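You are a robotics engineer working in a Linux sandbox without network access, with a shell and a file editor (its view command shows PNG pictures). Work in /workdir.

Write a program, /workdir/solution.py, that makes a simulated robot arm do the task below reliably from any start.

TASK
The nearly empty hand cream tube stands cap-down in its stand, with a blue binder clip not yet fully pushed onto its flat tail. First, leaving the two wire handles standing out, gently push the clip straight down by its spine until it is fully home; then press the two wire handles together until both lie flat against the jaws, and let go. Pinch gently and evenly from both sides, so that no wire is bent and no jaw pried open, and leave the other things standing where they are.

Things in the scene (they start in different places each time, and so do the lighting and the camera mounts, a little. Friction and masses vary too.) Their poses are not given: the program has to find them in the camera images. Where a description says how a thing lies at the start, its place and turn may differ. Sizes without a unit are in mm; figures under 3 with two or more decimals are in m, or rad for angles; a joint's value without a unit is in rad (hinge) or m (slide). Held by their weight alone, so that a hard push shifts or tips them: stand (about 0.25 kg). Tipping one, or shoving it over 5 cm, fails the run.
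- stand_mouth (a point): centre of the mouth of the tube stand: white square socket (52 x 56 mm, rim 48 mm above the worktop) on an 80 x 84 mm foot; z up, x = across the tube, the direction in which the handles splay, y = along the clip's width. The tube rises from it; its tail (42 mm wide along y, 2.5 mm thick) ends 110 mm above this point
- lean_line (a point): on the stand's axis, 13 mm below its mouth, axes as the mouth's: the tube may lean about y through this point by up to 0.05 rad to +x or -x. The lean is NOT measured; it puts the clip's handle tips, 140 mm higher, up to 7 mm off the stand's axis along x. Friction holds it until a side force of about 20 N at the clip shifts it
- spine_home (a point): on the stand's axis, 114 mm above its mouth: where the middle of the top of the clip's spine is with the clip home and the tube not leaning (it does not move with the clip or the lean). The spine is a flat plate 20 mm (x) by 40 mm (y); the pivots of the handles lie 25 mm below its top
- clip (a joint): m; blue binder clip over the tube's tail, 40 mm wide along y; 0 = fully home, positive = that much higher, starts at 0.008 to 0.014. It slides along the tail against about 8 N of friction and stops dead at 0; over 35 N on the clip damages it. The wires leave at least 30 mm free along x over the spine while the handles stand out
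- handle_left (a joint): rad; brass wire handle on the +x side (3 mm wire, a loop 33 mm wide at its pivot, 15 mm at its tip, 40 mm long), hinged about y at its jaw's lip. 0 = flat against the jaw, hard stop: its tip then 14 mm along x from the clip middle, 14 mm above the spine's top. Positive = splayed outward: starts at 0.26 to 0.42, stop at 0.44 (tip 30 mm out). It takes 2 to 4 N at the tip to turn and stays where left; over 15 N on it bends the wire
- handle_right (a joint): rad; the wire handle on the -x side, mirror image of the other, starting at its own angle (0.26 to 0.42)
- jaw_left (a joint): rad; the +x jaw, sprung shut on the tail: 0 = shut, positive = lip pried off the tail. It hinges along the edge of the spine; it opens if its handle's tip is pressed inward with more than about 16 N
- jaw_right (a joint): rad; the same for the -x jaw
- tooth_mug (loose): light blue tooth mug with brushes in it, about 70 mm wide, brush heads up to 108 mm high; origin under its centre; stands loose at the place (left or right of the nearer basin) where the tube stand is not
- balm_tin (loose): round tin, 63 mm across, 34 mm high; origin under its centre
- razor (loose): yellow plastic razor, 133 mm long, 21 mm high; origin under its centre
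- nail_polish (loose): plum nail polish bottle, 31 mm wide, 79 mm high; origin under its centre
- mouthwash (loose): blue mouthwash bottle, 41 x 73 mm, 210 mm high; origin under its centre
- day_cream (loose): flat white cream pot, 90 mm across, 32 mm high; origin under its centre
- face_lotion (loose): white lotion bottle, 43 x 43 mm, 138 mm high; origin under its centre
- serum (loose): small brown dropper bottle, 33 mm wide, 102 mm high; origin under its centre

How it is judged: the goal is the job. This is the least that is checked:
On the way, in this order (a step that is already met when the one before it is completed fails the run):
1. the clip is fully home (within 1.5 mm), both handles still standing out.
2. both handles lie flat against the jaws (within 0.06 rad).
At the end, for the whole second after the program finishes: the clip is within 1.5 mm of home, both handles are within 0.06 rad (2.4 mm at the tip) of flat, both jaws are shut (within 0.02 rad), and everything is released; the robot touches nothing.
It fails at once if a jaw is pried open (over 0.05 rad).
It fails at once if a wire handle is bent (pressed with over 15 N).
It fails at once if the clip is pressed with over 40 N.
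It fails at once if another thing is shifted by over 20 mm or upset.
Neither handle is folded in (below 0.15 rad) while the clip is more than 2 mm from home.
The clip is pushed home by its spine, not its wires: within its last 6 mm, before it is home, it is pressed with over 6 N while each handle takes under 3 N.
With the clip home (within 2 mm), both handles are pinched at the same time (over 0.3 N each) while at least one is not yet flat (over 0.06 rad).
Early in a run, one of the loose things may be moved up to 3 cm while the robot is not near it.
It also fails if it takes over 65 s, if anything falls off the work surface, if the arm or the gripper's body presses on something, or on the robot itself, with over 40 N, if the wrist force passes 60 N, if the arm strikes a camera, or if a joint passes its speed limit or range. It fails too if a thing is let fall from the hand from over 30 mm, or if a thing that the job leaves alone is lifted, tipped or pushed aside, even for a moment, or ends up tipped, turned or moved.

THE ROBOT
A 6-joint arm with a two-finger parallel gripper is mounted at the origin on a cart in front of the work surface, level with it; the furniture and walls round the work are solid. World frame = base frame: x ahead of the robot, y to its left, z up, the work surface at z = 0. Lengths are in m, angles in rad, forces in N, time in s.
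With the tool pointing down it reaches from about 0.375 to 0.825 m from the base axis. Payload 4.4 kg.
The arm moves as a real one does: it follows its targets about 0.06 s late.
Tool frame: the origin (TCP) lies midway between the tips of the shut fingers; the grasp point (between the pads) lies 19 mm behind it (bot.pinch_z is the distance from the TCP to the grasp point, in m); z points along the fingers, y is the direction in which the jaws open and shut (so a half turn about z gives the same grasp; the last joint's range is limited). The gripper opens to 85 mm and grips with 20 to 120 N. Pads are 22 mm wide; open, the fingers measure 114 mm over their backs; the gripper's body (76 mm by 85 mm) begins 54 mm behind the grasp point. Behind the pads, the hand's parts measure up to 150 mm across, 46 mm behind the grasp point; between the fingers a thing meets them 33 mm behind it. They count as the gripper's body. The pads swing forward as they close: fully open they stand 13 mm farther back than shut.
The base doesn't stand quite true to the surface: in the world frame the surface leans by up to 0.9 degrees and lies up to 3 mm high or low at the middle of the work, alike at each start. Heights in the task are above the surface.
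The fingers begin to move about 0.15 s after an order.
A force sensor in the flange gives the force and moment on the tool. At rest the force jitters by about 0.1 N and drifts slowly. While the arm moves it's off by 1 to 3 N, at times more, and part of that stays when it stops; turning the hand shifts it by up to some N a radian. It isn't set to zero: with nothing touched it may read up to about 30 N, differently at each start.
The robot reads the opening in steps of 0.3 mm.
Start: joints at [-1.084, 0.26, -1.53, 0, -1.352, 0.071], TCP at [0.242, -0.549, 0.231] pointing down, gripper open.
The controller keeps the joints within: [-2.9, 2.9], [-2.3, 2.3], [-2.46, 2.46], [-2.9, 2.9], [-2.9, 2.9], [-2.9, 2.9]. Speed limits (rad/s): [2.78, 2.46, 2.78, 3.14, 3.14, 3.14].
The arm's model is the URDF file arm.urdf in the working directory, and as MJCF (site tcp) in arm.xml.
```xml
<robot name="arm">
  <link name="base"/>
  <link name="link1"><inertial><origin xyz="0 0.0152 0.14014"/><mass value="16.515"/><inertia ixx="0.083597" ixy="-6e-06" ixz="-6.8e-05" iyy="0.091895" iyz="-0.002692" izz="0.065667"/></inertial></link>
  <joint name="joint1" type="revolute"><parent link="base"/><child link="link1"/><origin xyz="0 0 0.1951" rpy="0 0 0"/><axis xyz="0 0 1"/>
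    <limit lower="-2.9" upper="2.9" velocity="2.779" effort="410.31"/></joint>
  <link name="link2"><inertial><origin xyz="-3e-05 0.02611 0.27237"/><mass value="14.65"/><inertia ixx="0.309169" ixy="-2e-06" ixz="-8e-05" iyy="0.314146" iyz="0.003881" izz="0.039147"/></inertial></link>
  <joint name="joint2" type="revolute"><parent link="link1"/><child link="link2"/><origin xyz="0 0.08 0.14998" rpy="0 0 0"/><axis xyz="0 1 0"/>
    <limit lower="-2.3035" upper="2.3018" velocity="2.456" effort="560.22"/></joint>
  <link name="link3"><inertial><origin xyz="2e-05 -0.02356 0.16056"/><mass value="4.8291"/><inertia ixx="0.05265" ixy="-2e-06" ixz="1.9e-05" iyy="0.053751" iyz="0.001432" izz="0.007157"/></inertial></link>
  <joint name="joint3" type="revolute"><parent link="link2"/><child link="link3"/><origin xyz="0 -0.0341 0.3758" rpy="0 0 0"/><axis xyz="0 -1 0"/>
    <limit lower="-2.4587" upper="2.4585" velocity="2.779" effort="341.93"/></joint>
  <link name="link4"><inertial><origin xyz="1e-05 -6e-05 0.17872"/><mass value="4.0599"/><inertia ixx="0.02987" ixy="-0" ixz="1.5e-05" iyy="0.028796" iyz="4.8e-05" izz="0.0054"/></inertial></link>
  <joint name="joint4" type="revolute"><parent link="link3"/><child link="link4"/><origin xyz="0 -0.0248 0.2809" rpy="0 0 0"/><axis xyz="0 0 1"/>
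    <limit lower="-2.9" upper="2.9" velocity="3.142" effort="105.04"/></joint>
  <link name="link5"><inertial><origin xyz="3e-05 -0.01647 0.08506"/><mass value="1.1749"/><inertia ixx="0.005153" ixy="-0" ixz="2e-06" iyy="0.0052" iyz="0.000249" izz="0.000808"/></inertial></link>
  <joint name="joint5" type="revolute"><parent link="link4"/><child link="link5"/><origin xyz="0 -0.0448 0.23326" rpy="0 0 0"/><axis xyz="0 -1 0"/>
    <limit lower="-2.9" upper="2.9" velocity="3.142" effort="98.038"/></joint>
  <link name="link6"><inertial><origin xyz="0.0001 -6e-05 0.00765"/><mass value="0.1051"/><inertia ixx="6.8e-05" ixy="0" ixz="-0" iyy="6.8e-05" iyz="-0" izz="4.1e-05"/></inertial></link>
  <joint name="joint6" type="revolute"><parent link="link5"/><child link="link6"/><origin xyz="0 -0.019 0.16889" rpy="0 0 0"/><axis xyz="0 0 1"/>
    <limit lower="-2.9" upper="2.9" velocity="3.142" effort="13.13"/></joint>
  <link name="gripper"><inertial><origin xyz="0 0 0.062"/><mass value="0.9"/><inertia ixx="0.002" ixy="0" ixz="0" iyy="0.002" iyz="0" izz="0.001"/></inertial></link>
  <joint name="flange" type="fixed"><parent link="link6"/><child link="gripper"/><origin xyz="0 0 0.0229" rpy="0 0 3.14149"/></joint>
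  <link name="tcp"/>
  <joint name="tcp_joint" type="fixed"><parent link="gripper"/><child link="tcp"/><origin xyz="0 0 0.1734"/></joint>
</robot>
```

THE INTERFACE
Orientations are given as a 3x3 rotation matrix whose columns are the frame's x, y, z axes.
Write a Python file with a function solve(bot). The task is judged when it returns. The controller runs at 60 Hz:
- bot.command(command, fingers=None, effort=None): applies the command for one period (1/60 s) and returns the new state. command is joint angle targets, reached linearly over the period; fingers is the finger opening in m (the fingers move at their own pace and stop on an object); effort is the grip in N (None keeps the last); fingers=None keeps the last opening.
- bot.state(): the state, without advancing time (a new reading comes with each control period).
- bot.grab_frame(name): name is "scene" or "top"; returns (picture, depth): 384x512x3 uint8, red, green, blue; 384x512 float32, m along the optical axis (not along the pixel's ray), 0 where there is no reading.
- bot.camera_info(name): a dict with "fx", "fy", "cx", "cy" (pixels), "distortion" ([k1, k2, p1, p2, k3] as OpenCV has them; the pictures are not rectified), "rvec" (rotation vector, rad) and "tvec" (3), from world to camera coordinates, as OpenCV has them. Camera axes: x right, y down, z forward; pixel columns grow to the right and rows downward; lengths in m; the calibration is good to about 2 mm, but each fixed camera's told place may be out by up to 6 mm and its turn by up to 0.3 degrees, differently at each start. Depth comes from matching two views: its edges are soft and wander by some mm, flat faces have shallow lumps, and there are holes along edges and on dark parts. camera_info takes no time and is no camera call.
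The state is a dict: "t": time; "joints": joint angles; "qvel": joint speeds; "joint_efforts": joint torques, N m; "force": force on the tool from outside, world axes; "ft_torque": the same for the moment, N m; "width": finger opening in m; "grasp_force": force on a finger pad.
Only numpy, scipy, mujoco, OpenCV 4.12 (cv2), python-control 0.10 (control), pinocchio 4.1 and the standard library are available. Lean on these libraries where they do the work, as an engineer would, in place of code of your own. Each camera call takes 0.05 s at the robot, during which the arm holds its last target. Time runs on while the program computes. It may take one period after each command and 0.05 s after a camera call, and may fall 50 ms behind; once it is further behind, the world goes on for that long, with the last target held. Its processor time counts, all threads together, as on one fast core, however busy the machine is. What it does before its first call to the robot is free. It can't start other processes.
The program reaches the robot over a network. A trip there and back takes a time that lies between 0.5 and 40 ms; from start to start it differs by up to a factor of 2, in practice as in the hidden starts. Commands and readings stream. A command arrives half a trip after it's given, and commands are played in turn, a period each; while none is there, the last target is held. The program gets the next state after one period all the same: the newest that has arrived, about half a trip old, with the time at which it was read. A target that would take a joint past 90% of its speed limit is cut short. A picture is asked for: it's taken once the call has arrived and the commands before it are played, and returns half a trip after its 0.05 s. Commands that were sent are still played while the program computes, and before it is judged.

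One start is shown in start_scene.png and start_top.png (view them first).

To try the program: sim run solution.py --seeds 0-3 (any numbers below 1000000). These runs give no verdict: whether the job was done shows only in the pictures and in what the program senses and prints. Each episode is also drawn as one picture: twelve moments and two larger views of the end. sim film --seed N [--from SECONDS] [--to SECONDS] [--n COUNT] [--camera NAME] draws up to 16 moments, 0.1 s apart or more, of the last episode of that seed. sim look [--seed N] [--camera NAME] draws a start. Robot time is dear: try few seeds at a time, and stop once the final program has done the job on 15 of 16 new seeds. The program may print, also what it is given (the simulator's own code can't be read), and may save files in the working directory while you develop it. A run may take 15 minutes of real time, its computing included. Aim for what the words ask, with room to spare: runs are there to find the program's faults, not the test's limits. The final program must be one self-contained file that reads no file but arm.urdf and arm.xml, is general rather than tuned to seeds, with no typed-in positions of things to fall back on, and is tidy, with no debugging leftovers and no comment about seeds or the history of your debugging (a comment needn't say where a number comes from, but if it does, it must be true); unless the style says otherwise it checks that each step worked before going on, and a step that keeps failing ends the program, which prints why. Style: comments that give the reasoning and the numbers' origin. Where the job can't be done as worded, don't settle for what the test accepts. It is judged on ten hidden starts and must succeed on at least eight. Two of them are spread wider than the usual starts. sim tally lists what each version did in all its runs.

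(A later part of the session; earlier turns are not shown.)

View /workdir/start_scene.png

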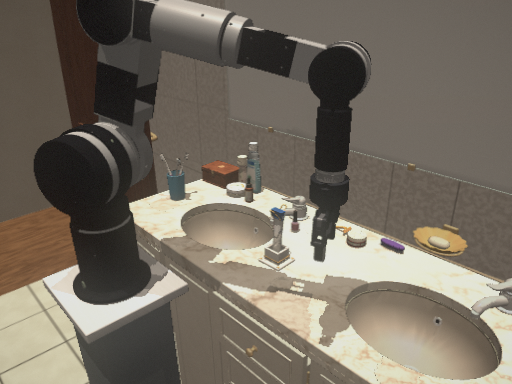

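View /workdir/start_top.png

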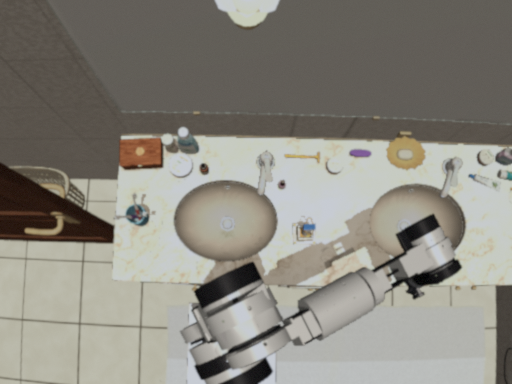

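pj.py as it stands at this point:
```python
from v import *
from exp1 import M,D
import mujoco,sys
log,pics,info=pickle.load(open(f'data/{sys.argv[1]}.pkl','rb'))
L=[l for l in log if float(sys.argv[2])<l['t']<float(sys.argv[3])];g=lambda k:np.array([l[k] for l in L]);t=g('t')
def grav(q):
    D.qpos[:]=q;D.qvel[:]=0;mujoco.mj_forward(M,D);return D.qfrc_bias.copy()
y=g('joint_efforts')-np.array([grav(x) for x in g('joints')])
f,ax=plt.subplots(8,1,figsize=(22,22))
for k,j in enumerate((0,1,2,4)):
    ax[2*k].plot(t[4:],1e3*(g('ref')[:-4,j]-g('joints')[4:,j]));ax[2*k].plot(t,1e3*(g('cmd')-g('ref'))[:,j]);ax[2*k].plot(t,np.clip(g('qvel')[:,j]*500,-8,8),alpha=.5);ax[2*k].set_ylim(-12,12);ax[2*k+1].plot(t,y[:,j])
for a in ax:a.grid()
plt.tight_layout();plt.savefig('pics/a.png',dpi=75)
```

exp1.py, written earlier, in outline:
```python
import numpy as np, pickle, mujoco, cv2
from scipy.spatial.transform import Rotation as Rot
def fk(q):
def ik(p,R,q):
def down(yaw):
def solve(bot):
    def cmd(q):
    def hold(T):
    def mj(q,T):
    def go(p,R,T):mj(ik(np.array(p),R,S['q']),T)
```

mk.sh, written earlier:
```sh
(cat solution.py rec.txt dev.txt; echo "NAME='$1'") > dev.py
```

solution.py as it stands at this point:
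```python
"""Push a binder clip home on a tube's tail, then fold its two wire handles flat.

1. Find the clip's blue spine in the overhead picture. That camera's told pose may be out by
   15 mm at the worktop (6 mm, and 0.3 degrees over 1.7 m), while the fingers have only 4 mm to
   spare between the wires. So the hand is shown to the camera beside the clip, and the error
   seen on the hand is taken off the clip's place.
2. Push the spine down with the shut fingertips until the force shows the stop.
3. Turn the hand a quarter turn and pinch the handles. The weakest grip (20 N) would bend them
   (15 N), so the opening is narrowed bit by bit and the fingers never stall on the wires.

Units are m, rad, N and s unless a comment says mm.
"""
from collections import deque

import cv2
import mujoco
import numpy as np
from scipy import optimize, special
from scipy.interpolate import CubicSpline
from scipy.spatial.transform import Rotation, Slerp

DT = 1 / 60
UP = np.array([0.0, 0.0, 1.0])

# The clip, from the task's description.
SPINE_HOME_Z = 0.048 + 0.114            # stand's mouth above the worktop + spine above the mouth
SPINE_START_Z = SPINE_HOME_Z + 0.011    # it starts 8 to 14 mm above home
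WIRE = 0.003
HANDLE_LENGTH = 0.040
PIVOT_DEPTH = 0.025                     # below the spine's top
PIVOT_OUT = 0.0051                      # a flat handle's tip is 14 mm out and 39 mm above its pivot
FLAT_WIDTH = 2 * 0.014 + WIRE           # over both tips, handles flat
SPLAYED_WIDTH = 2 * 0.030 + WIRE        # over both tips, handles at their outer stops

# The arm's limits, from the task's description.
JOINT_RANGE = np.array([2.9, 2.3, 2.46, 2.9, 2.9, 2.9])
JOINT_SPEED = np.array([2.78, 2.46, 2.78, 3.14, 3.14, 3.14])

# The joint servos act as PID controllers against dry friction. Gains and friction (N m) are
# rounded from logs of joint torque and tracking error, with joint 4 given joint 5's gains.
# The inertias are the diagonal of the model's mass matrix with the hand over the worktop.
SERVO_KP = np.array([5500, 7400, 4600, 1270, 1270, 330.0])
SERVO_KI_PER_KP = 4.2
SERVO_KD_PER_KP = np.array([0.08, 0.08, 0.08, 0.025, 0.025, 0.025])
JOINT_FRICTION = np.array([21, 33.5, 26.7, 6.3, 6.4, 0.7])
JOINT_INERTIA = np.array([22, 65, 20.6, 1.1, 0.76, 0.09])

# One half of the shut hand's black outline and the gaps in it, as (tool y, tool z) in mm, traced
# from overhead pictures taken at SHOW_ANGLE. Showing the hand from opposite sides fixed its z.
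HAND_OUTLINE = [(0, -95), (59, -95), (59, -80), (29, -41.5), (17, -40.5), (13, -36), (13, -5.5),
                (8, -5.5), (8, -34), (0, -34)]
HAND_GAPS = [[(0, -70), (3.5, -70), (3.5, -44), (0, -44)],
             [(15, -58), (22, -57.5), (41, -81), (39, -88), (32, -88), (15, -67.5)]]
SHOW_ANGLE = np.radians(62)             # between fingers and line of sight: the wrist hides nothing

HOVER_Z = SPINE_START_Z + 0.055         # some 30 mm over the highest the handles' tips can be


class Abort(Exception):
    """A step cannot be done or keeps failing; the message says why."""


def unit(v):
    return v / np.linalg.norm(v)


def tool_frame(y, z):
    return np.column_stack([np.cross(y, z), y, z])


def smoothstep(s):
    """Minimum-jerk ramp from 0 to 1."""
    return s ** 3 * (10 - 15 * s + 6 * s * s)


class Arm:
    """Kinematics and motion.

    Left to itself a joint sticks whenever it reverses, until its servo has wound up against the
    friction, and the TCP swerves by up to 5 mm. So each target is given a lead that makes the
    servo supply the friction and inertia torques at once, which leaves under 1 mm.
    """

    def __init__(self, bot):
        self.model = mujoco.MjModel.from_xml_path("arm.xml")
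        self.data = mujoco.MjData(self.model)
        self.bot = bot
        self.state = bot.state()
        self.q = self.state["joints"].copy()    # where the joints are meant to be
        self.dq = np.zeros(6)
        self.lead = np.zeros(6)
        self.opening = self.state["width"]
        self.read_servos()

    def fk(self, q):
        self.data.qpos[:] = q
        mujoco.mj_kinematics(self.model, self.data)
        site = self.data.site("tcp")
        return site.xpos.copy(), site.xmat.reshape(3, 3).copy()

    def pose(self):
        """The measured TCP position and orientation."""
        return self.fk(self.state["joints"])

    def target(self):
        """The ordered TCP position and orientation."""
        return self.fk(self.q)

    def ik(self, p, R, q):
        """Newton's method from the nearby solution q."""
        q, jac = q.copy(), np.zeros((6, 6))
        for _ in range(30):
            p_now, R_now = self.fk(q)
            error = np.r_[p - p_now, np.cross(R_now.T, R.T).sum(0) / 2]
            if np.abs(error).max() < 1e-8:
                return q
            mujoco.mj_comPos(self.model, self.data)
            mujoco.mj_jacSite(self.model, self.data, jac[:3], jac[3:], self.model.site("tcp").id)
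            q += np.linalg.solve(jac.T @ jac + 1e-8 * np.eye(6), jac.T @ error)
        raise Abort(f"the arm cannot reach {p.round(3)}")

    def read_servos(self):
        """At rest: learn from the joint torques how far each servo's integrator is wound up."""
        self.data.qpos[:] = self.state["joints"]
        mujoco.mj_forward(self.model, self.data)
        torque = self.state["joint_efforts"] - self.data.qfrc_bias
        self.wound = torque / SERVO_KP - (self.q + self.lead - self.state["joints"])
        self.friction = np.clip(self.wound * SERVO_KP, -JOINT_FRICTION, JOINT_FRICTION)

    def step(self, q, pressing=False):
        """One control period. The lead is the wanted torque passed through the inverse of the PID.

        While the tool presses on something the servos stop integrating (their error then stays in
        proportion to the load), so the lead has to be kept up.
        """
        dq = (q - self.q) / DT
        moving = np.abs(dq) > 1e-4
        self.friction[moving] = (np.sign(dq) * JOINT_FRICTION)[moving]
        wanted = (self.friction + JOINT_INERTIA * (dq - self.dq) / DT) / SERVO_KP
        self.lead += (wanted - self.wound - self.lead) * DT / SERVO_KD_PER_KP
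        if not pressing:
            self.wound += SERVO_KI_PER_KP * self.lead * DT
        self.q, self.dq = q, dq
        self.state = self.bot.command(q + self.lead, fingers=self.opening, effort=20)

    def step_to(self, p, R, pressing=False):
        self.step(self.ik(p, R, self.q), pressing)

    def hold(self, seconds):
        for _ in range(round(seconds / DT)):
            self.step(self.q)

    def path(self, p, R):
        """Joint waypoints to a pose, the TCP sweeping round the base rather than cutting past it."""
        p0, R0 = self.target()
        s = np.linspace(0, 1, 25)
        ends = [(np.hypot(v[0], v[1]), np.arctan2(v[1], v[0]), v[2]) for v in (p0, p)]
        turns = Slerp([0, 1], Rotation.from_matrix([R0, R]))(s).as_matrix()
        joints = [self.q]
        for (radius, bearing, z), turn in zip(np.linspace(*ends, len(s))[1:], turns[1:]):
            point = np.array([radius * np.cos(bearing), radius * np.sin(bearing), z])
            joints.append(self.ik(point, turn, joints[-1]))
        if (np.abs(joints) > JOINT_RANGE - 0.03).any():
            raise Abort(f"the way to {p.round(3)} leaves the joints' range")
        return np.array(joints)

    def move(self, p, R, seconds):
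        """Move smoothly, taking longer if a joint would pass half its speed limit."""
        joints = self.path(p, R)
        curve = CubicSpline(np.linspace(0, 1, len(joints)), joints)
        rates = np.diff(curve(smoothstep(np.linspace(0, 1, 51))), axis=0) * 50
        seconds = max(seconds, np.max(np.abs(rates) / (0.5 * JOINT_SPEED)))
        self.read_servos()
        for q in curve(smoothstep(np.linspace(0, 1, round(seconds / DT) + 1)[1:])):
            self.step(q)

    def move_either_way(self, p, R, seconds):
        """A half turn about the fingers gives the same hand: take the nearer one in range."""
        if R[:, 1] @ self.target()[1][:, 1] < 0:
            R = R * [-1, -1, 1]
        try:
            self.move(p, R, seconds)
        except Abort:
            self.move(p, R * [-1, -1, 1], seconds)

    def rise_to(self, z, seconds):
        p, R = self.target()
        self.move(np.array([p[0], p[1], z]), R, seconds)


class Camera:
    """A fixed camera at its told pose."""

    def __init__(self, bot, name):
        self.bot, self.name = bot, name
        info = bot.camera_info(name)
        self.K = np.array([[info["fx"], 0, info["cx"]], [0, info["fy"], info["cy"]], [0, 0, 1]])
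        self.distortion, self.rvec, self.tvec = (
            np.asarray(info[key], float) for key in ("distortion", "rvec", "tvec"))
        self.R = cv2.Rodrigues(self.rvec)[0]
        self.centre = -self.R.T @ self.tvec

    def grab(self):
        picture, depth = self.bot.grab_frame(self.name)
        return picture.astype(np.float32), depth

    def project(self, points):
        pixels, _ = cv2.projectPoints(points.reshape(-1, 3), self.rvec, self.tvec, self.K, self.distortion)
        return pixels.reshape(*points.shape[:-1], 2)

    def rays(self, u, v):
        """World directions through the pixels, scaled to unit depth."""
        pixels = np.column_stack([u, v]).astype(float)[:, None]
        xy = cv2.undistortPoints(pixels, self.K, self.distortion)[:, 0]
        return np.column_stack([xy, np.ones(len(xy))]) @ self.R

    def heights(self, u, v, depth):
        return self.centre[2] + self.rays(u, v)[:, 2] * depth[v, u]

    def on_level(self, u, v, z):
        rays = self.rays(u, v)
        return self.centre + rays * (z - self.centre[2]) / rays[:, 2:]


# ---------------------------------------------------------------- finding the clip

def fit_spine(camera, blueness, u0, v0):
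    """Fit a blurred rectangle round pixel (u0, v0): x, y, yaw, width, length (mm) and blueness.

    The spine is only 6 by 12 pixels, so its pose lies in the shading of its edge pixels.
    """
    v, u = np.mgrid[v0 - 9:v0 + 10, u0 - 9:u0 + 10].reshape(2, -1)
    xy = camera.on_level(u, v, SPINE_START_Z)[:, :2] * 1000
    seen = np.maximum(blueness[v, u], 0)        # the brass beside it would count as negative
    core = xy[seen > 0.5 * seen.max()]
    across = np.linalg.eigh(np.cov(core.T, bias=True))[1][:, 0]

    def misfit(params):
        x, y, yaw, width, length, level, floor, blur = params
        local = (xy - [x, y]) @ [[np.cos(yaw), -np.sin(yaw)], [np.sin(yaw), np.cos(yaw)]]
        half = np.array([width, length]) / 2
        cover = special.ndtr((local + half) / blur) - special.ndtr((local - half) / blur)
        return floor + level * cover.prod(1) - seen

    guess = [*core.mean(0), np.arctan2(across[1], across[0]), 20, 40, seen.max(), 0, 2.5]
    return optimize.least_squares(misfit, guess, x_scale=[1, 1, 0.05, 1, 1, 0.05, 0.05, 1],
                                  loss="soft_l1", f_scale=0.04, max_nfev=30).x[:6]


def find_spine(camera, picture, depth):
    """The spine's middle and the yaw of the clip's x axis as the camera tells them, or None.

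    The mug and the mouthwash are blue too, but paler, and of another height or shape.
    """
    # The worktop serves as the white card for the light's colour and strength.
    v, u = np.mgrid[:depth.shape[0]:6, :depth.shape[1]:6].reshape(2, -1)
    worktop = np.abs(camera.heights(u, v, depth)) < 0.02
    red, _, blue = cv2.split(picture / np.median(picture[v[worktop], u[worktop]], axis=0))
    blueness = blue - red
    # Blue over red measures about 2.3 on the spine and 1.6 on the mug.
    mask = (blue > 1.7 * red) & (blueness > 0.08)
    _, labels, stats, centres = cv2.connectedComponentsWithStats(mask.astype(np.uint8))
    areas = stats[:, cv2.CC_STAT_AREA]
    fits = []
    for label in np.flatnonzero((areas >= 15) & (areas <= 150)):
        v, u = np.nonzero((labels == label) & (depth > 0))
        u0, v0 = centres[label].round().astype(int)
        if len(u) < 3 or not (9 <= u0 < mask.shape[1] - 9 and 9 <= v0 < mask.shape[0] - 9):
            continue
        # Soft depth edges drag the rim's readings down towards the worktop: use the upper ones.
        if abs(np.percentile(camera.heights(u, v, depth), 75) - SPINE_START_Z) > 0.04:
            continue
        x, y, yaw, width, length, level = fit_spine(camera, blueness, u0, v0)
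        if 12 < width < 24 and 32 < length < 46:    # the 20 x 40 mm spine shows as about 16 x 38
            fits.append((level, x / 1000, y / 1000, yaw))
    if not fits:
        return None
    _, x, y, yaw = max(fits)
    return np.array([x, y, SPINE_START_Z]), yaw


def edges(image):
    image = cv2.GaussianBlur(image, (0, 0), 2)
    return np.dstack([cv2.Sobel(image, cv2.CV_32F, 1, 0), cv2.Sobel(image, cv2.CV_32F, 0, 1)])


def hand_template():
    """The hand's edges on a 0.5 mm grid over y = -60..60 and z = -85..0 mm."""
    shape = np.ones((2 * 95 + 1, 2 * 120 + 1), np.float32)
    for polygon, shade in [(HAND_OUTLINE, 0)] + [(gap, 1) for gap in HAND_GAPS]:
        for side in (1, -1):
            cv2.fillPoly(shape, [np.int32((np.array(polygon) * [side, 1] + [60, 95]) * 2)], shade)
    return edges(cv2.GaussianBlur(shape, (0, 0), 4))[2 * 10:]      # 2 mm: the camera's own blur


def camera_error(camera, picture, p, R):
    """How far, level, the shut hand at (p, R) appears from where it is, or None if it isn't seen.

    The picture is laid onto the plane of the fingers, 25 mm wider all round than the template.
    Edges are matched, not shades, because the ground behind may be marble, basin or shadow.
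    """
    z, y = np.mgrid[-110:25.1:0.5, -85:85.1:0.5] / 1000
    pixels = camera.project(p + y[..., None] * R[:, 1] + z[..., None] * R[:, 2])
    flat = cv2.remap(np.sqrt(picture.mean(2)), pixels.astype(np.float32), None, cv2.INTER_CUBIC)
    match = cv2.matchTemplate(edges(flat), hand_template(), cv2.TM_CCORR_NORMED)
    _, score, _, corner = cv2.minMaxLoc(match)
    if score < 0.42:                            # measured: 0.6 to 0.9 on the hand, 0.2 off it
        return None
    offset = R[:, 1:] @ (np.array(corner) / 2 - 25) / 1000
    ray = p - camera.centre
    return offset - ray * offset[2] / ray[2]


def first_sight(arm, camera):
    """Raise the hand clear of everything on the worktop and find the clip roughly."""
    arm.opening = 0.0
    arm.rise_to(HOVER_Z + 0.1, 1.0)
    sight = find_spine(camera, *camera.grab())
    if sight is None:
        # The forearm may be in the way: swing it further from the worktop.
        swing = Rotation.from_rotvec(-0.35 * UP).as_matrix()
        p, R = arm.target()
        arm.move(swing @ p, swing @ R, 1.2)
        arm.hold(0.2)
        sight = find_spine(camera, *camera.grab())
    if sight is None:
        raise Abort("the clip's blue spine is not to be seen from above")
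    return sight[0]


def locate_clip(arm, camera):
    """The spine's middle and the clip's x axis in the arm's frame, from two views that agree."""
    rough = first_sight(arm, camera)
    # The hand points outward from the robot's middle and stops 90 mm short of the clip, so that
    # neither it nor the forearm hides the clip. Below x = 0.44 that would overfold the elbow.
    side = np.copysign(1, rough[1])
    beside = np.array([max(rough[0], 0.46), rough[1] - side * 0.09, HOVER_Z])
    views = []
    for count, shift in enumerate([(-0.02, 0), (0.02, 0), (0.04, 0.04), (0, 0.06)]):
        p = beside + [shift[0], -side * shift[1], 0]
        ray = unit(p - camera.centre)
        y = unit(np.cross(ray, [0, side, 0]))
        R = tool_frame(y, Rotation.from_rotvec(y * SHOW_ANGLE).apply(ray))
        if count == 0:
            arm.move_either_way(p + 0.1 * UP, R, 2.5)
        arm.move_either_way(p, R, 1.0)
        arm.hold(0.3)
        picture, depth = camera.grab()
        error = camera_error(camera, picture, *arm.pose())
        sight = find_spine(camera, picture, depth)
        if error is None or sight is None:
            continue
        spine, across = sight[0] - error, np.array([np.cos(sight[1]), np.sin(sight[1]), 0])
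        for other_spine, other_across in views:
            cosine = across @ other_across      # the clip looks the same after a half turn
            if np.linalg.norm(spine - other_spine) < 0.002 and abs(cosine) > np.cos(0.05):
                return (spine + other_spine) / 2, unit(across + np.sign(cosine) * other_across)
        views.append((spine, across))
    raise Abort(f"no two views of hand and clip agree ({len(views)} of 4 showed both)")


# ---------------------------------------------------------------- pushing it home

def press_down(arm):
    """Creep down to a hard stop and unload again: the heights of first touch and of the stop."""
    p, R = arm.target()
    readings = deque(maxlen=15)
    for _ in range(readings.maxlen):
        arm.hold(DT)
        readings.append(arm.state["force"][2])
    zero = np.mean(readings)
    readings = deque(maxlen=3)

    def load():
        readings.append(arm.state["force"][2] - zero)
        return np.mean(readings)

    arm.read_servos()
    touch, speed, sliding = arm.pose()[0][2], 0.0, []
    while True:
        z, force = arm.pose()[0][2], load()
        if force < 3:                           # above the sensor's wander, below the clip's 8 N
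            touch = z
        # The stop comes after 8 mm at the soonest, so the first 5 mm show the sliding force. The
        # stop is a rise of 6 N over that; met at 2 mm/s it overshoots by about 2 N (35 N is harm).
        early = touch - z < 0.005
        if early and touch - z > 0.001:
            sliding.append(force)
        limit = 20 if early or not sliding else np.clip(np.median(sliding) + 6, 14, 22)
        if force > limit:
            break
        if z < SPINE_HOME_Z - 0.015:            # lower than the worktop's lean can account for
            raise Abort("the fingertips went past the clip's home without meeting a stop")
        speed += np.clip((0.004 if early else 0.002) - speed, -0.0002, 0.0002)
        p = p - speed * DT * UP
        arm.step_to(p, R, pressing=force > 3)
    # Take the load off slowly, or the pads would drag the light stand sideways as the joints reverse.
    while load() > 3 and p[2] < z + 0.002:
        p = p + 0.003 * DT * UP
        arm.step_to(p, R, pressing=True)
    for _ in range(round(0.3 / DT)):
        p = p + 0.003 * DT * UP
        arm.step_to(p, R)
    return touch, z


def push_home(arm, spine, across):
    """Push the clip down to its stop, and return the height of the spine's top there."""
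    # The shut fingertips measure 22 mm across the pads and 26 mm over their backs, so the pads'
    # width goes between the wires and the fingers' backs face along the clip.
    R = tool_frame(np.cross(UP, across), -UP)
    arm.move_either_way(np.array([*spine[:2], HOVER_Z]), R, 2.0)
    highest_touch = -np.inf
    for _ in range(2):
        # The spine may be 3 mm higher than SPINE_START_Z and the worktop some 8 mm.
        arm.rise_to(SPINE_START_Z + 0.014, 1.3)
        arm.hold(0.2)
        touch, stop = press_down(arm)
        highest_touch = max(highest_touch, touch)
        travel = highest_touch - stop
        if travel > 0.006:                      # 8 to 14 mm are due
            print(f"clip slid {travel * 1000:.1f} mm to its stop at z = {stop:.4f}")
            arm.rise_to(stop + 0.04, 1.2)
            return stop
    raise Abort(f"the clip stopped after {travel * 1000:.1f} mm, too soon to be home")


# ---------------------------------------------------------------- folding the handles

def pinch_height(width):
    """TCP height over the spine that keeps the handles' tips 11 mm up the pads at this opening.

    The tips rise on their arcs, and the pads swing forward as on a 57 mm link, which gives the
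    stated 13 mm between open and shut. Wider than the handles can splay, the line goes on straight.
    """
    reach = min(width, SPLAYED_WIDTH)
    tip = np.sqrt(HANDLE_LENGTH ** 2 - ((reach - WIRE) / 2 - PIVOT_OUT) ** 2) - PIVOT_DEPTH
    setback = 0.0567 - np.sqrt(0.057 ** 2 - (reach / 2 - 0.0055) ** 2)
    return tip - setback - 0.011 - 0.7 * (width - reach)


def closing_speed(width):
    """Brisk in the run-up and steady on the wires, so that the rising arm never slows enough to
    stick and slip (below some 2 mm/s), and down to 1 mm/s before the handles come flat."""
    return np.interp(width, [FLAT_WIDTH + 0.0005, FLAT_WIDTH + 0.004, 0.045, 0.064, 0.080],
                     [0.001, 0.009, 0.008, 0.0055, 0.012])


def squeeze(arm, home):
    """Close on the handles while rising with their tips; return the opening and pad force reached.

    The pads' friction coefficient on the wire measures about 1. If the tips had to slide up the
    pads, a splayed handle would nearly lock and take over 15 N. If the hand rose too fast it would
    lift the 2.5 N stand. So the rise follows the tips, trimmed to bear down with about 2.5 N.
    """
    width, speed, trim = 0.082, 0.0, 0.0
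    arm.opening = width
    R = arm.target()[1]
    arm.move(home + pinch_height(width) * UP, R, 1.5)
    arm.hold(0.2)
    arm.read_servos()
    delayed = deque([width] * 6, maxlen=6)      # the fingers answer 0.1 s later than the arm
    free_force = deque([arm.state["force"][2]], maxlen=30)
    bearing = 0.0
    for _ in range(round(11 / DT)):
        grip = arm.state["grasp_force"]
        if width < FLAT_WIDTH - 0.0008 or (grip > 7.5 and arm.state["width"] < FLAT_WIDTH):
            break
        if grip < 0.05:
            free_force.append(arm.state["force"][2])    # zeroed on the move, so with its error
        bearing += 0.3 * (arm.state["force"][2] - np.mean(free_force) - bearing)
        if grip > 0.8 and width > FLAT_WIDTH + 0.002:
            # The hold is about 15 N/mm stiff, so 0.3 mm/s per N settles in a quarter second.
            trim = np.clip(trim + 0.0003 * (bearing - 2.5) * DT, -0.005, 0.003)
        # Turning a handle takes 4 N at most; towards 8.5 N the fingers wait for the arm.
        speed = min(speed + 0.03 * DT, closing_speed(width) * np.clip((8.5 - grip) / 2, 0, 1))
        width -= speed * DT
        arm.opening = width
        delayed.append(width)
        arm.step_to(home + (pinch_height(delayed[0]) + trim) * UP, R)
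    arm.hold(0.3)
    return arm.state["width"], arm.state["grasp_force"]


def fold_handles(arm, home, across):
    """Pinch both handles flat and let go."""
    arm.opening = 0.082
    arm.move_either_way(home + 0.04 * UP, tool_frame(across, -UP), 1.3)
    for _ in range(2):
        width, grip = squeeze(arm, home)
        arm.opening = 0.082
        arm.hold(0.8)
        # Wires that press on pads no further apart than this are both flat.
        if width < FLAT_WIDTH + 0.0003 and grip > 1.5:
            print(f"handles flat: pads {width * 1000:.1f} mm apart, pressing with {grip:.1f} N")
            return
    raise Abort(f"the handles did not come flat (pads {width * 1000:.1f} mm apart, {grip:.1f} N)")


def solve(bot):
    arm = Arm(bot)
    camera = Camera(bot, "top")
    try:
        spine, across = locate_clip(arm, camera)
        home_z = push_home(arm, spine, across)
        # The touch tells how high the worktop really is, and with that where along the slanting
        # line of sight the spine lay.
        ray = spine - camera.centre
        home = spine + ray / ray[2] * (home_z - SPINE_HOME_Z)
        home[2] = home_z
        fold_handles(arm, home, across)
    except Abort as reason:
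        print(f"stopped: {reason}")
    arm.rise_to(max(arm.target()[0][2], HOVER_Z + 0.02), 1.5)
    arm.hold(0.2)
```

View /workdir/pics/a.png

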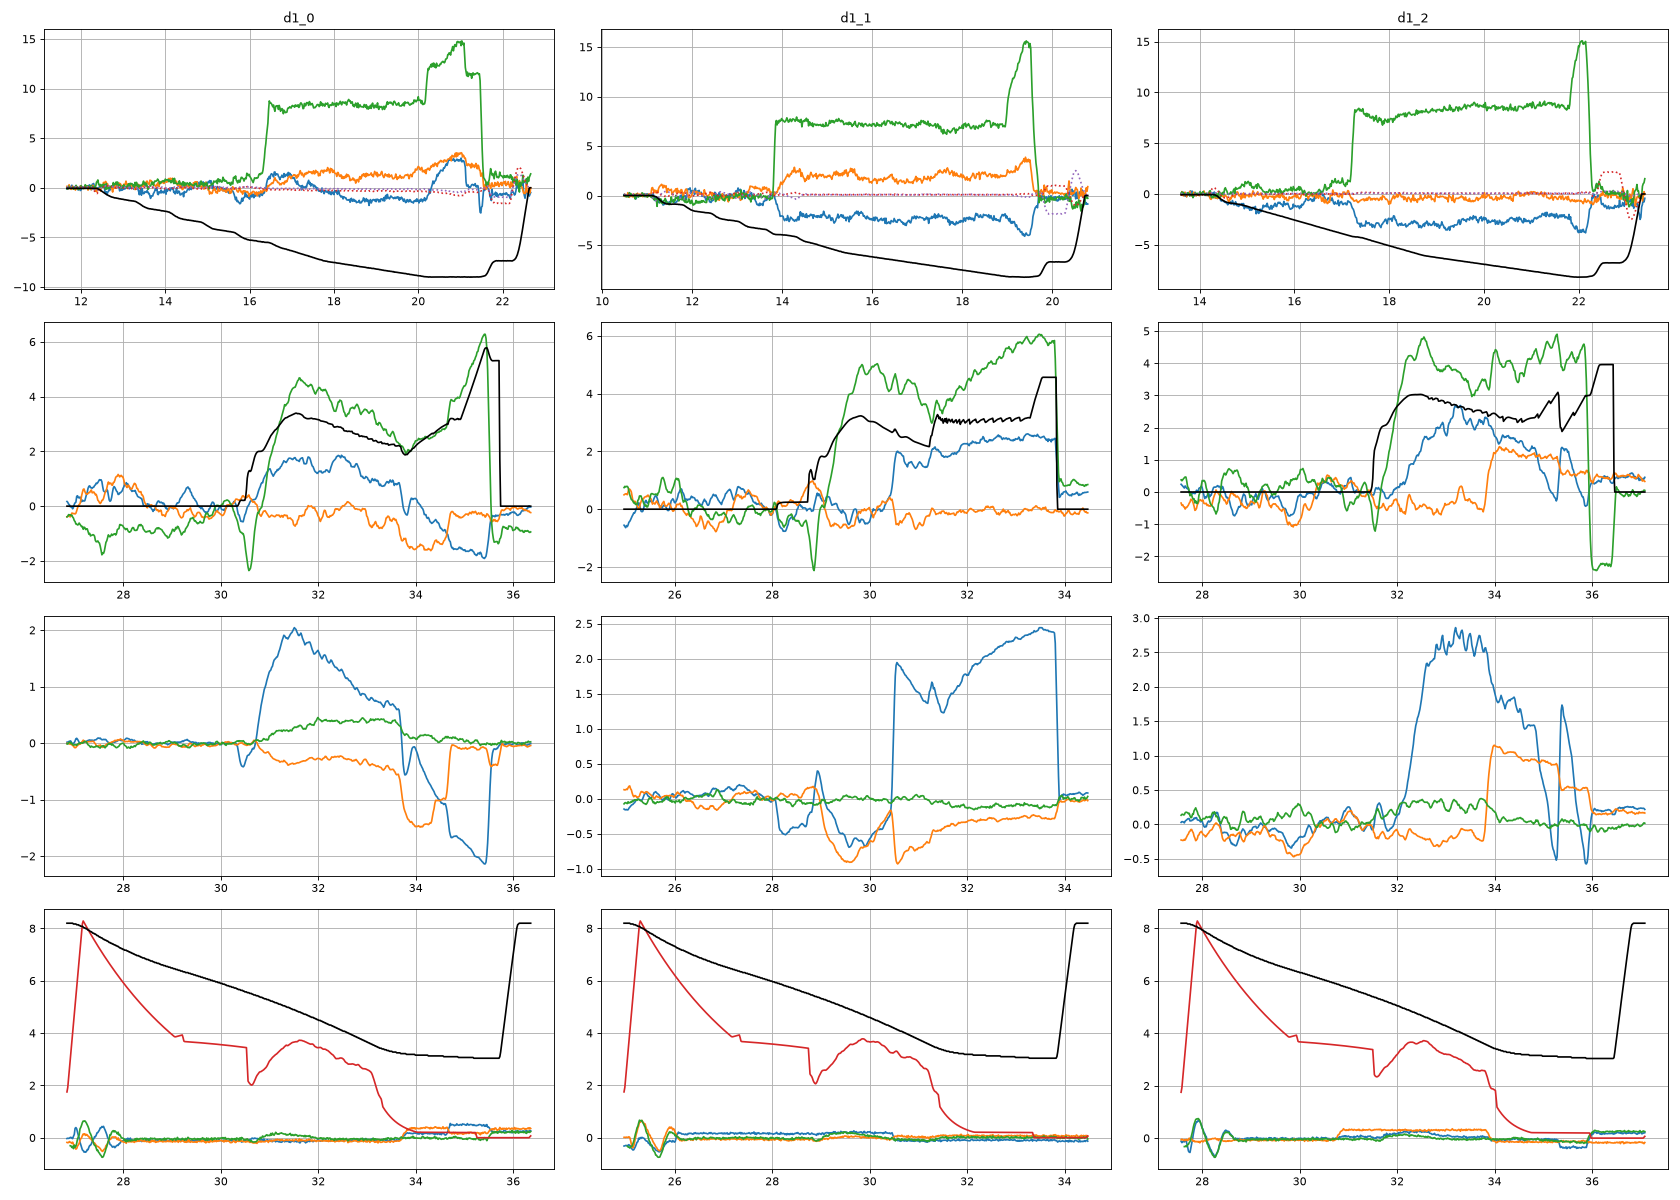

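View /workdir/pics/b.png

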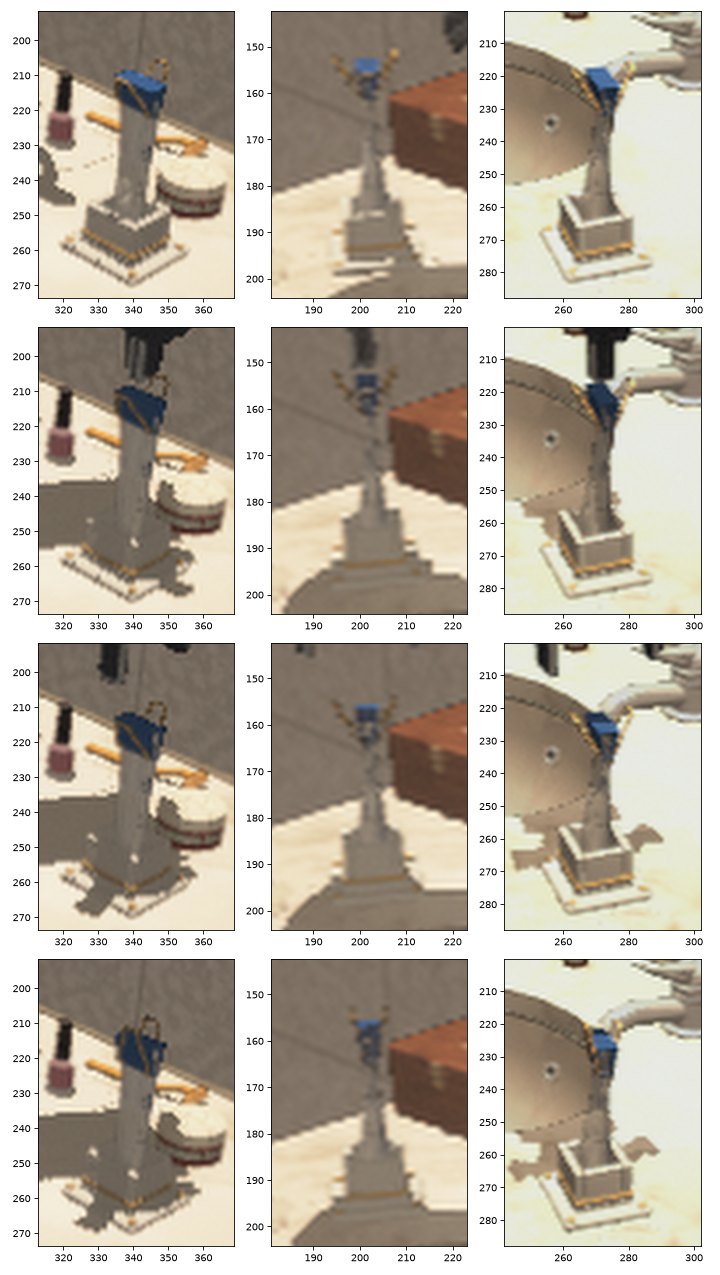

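```bash
cd /workdir; python3 pj.py d1_0 19.5 24; cp pics/a.png pics/c.png; python3 - <<'E'
import pickle,numpy as np
np.set_printoptions(precision=1,suppress=True,linewidth=170)
from exp1 import M,D
import mujoco
def grav(q):
    D.qpos[:]=q;D.qvel[:]=0;mujoco.mj_forward(M,D);return D.qfrc_bias.copy()
KP=np.array([5500, 7400, 4600, 1270, 1270, 330.0])
for fn,a,b in(('d1_0',20.8,22.1),('e3_0',19.1,20.2)):
    log=pickle.load(open(f'data/{fn}.pkl','rb'))[0];z=[l for l in log if l['t']<a][-400]['force'][2]
    for i,l in enumerate(log):
        if a<l['t']<b and i%3==0:
            e=log[i-4]['cmd']-l['joints'];y=l['joint_efforts']-grav(l['joints']);j=[1,2,4]
            print(round(l['t'],2),round(l['force'][2]-z,1),'e',e[j]*1e3,'tau',y[j],'I',(y-KP*e)[j],'v',l['qvel'][j]*1e3)
E
```

```text
20.85 13.7 e [ 1.2 -1.9  1.1] tau [ 50.5 -36.3   8.1] I [ 41.6 -27.3   6.6] v [ 0.2 -0.6  4. ]
20.9 13.7 e [ 1.3 -1.9  1.1] tau [ 51.2 -36.7   8.1] I [ 41.7 -27.7   6.7] v [ 0.6 -0.6  4. ]
20.95 14.2 e [ 1.4 -2.1  1.3] tau [ 12.5 -15.6   0.9] I [ 2.1 -5.9 -0.7] v [-0.  -1.1  1.3]
21.0 14.2 e [-3.6  4.1 -8.7] tau [-18.8   8.   -4.9] I [  8.  -10.7   6.2] v [ 0.2 -0.2  0.9]
21.05 14.0 e [-5.8  7.1 -9.3] tau [-25.7  16.7  -6.3] I [ 17.5 -15.8   5.5] v [-0.6  0.3  0.4]
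21.1 12.9 e [-6.9  8.5 -9.3] tau [-27.1  20.3  -5.6] I [ 24.3 -18.9   6.2] v [  0.6  -0.9 -27.7]
21.15 10.8 e [-7.7  9.4 -8.8] tau [-27.6  22.2  -5.6] I [ 29.2 -20.8   5.5] v [ 1.  -0.4 -0.5]
21.2 10.9 e [-8.1  9.9 -9. ] tau [-28.2  23.5  -6. ] I [ 31.4 -22.1   5.4] v [-0.1 -0.1  1.2]
21.25 11.0 e [-8.4 10.2 -9.3] tau [-28.9  24.4  -6.4] I [ 33.  -22.5   5.4] v [ 0.1 -0.4 -0.4]
21.3 11.1 e [-8.5 10.4 -9.5] tau [-29.8  25.2  -6.8] I [ 32.9 -22.7   5.3] v [ 0.4 -0.  -0. ]
21.35 10.9 e [-8.6 10.7 -9.7] tau [-30.7  25.9  -7.1] I [ 33.  -23.1   5.2] v [ 0.  -0.1 -1.1]
21.4 11.1 e [ -8.7  10.7 -10. ] tau [-31.7  26.7  -7.5] I [ 32.9 -22.6   5.2] v [-0.5  0.4  0.5]
21.45 11.0 e [ -8.9  10.8 -10. ] tau [-32.6  27.4  -6.6] I [ 33.4 -22.4   6. ] v [ -1.    1.3 -21.2]
21.5 5.7 e [-9.1 10.8 -9.7] tau [-33.6  24.3  -6.9] I [ 33.5 -25.3   5.4] v [ 0.6  8.5 -4.7]
21.55 0.5 e [-9.2 10.6 -9.5] tau [-39.4  27.3  -7. ] I [ 28.6 -21.4   5. ] v [  1.    5.1 -21. ]
21.6 0.1 e [-9.3 10.3 -7.9] tau [-50.7  33.4  -6.5] I [ 17.9 -13.9   3.5] v [ -6.1  16.1 -45.2]
21.65 -0.2 e [-8.6  9.1 -5.9] tau [-47.9  30.9  -5.9] I [ 16.  -11.2   1.7] v [-17.6  29.1 -15.6]
21.7 0.8 e [-6.9  6.7 -4.3] tau [-37.3  24.3  -5.7] I [13.4 -6.3 -0.3] v [-22.2  25.8  -0.5]
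21.75 0.8 e [-4.6  4.1 -3. ] tau [-28.2  20.   -5.1] I [ 5.7  1.  -1.3] v [-18.3  13.6   0.2]
21.8 0.4 e [-2.6  2.3 -1.9] tau [-23.3  18.3  -4.6] I [-4.   7.5 -2.1] v [-10.8  -1.5  -0.5]
21.85 0.9 e [-1.2  0.8 -1.3] tau [-23.1  13.9  -4.1] I [-14.3  10.1  -2.5] v [-1.2 -0.   0.1]
21.9 0.5 e [-0.2 -0.3 -0.7] tau [-16.    7.9  -3.5] I [-14.2   9.4  -2.7] v [ 0.2 -0.2 -0.1]
21.95 0.8 e [ 0.9 -1.7  0.1] tau [-13.7   4.2  -2.9] I [-20.5  12.2  -2.9] v [-0.5  0.3 -0.3]
22.0 0.6 e [ 1.1 -2.   0.3] tau [-16.4   2.9  -2.7] I [-24.4  12.1  -3. ] v [-0.4 -0.5  0.6]
22.05 0.5 e [ 1. -2. -0.] tau [-19.4   2.5  -3.1] I [-26.5  11.8  -3.1] v [-0.5 -0.3 -0.2]
19.14 13.6 e [ 0.7 -0.9  1. ] tau [ 41.8 -31.    7.9] I [ 36.4 -26.8   6.6] v [0.8 0.5 1.6]
19.19 14.4 e [ 0.8 -1.   1.1] tau [ 42.2 -31.5   8. ] I [ 36.5 -26.8   6.6] v [ 0.2 -1.3  3. ]
19.24 15.8 e [ 0.8 -1.1  1.1] tau [ 42.5 -31.9   8.1] I [ 36.3 -27.1   6.7] v [0.2 0.  2.6]
19.29 16.2 e [ 1.  -1.2  1.4] tau [ 16.2 -17.9   3.1] I [  9.2 -12.5   1.3] v [0.4 0.1 0.5]
19.34 16.2 e [-2.7  3.2 -7.4] tau [-21.9   7.6  -2.8] I [-2.  -7.2  6.6] v [ 0.3 -0.1 -0.8]
19.39 16.3 e [-5.3  6.5 -7. ] tau [-26.8  14.1  -2.4] I [ 12.6 -16.    6.4] v [ 0.1  1.1 -1.5]
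19.44 16.1 e [-6.3  7.6 -5.9] tau [-22.2  12.9  -1.5] I [ 24.5 -22.1   5.9] v [ 0.1 -0.4  0.5]
19.49 16.0 e [-6.5  7.6 -5.4] tau [-17.2   9.8  -1.3] I [ 31.  -25.2   5.6] v [ 0.1 -0.6  0.9]
19.54 16.2 e [-6.4  7.2 -5.6] tau [-14.7   7.2  -2. ] I [ 32.4 -26.    5.2] v [-0.1  1.  -0.4]
19.59 16.1 e [-6.2  6.8 -6.6] tau [-15.5   6.4  -3.6] I [ 30.6 -25.1   4.8] v [-0.1  0.4 -0.1]
19.64 16.0 e [-6.4  6.8 -8.1] tau [-19.9   7.6  -6.1] I [ 27.2 -23.6   4.3] v [ 0.4 -0.2  0.6]
19.69 12.7 e [-6.9  7.1 -9. ] tau [-27.4  11.1  -6. ] I [ 23.3 -21.4   5.4] v [  0.7   0.7 -46.2]
19.74 11.9 e [ -7.7   7.8 -10. ] tau [-36.8  16.7  -7.9] I [ 19.8 -19.2   4.8] v [ -1.2   0.6 -32.9]
19.79 12.6 e [ -8.5   8.8 -11. ] tau [-40.9  24.1  -8.7] I [ 21.8 -16.5   5.3] v [-11.2  -0.1 -62.6]
19.84 -0.4 e [ -9.1  10.1 -10.7] tau [-43.1  28.7  -7.3] I [ 24.5 -18.    6.3] v [ -18.6    9.5 -103.6]
19.89 -1.3 e [-9.6 11.3 -9.3] tau [-53.8  38.5  -6.9] I [ 17.  -13.4   4.9] v [ -29.8   24.9 -117.6]
19.94 -1.3 e [-9.5 11.3 -7.6] tau [-60.5  42.5  -6.6] I [10.  -9.4  3. ] v [ -45.4   58.  -124.3]
19.99 -1.3 e [-8.8 10.  -6. ] tau [-59.1  39.4  -6.6] I [ 6.  -6.5  1. ] v [ -64.3   86.5 -120. ]
20.04 -0.9 e [-7.3  7.6 -4.9] tau [-51.8  33.2  -6.7] I [ 2.2 -1.8 -0.4] v [ -77.3  100.5 -115.3]
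20.09 -0.2 e [-5.3  5.1 -4.1] tau [-41.5  27.2  -6.7] I [-2.6  3.9 -1.5] v [ -85.2  100.1 -109.8]
20.14 0.1 e [-3.1  2.8 -3.3] tau [-31.2  23.4  -6.7] I [-8.1 10.4 -2.5] v [ -83.    87.6 -107. ]
20.19 -0.2 e [-1.1  1.4 -2.7] tau [-23.1  22.1  -6.6] I [-15.   15.7  -3.2] v [-74.1  70.9 -99.3]
```

```bash
cd /workdir; python3 - <<'E'
s=open('solution.py').read()
def rep(a,b):
    global s
    assert s.count(a)==1,a
    s=s.replace(a,b)
rep('''    for _ in range(round(0.3 / DT)):
        p = p + 0.003 * DT * UP
        arm.step_to(p, R)
''','''    # The servos integrate again from the moment the load is off: 0.15 s before an order can act.
    arm.wind(0.15)
    for _ in range(round(0.3 / DT)):
        p = p + 0.003 * DT * UP
        arm.step_to(p, R)
''')
rep('''            self.wound += SERVO_KI_PER_KP * self.lead * DT
''','''            self.wind(DT)
''')
rep('''    def step(self, q, pressing=False):''','''    def wind(self, seconds):
        """Keep count of how much of the lead the integrators take over in this time."""
        self.wound += SERVO_KI_PER_KP * self.lead * seconds

    def step(self, q, pressing=False):''')
rep('''        if grip > 0.8 and width > FLAT_WIDTH + 0.002:
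            # The hold is about 15 N/mm stiff, so 0.3 mm/s per N settles in a quarter second.
            trim = np.clip(trim + 0.0003 * (bearing - 2.5) * DT, -0.005, 0.003)
''','')
rep('''        delayed.append(width)
        arm.step_to''','''        # Over the last 2 mm the tips hardly rise, and the arm stands still.
        delayed.append(max(width, FLAT_WIDTH + 0.002))
        if FLAT_WIDTH + 0.002 < width < SPLAYED_WIDTH:
            # The hold is about 15 N/mm stiff, so 0.3 mm/s per N settles in a quarter second.
            trim = np.clip(trim + 0.0003 * (bearing - 2.5) * DT, -0.005, 0.003)
        arm.step_to''')
open('solution.py','w').write(s)
E
sh mk.sh d2; sim run dev.py --seeds 10-13; python3 pl.py d2_0 d2_1 d2_2 d2_3
```

View /workdir/pics/a.png

View /workdir/pics/b.png

```text
seed 10: ran (37.89 s, 0.82 s of it while the program computed)
  peaks (forces smoothed over 0.04 s; joint_speed as a share of its limit): {'wrist_N': 15.72, 'joint_speed': 0.5}
  printed:
    camera_error [0.001  0.0041 0.    ]
    camera_error [0.0015 0.0032 0.    ]
    locate_clip [ 0.4873  0.369   0.173  -0.9788  0.2049  0.    ]
    clip slid 13.0 mm to its stop at z = 0.1628
    handles flat: pads 30.4 mm apart, pressing with 4.6 N
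    saved d2 0
seed 11: ran (36.72 s, 0.7 s of it while the program computed)
  peaks (forces smoothed over 0.04 s; joint_speed as a share of its limit): {'wrist_N': 18.11, 'joint_speed': 0.5}
  printed:
    camera_error [-0.0081 -0.0015  0.    ]
    camera_error [-0.0086 -0.002  -0.    ]
    locate_clip [ 0.3907  0.2951  0.173  -0.8873  0.4613  0.    ]
    clip slid 10.3 mm to its stop at z = 0.1634
    handles flat: pads 30.4 mm apart, pressing with 4.9 N
    saved d2 3
seed 12: ran (41.39 s, 0.49 s of it while the program computed)
  peaks (forces smoothed over 0.04 s; joint_speed as a share of its limit): {'wrist_N': 15.08, 'joint_speed': 0.5}
  printed:
    camera_error [0.     0.0049 0.    ]
    camera_error [0.     0.0045 0.    ]
    locate_clip [ 0.3657 -0.3904  0.173  -0.7849  0.6196  0.    ]
    clip slid 8.2 mm to its stop at z = 0.1622
    handles flat: pads 30.4 mm apart, pressing with 4.6 N
    saved d2 2
seed 13: ran (40.26 s, 0.6 s of it while the program computed)
  peaks (forces smoothed over 0.04 s; joint_speed as a share of its limit): {'wrist_N': 14.87, 'joint_speed': 0.5}
  printed:
    camera_error [0.005  0.0013 0.    ]
    camera_error [0.0051 0.0013 0.    ]
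    locate_clip [ 0.3779 -0.2729  0.173  -0.9825  0.1861  0.    ]
    clip slid 9.9 mm to its stop at z = 0.1623
    handles flat: pads 30.4 mm apart, pressing with 4.2 N
    saved d2 1
seed 10 drawn, picture: /workdir/pics/film_16_10.png
seed 11 drawn, picture: /workdir/pics/film_16_11.png
seed 12 drawn, picture: /workdir/pics/film_16_12.png
seed 13 drawn, picture: /workdir/pics/film_16_13.png
4 run
d2_0 push peak 15.3 plateau 7.2 swerve 0.5 | pinch N 4.6 Fz -1.0..7.4 first 56.6 both 55.2
d2_1 push peak 15.3 plateau 7.7 swerve 0.6 | pinch N 4.5 Fz -1.7..6.8 first 58.4 both 54.9
d2_2 push peak 15.2 plateau 8.0 swerve 1.2 | pinch N 4.6 Fz -2.3..10.2 first 59.6 both 53.7
d2_3 push peak 16.4 plateau 6.9 swerve 0.9 | pinch N 4.9 Fz -1.6..9.2 first 58.1 both 56.6
```

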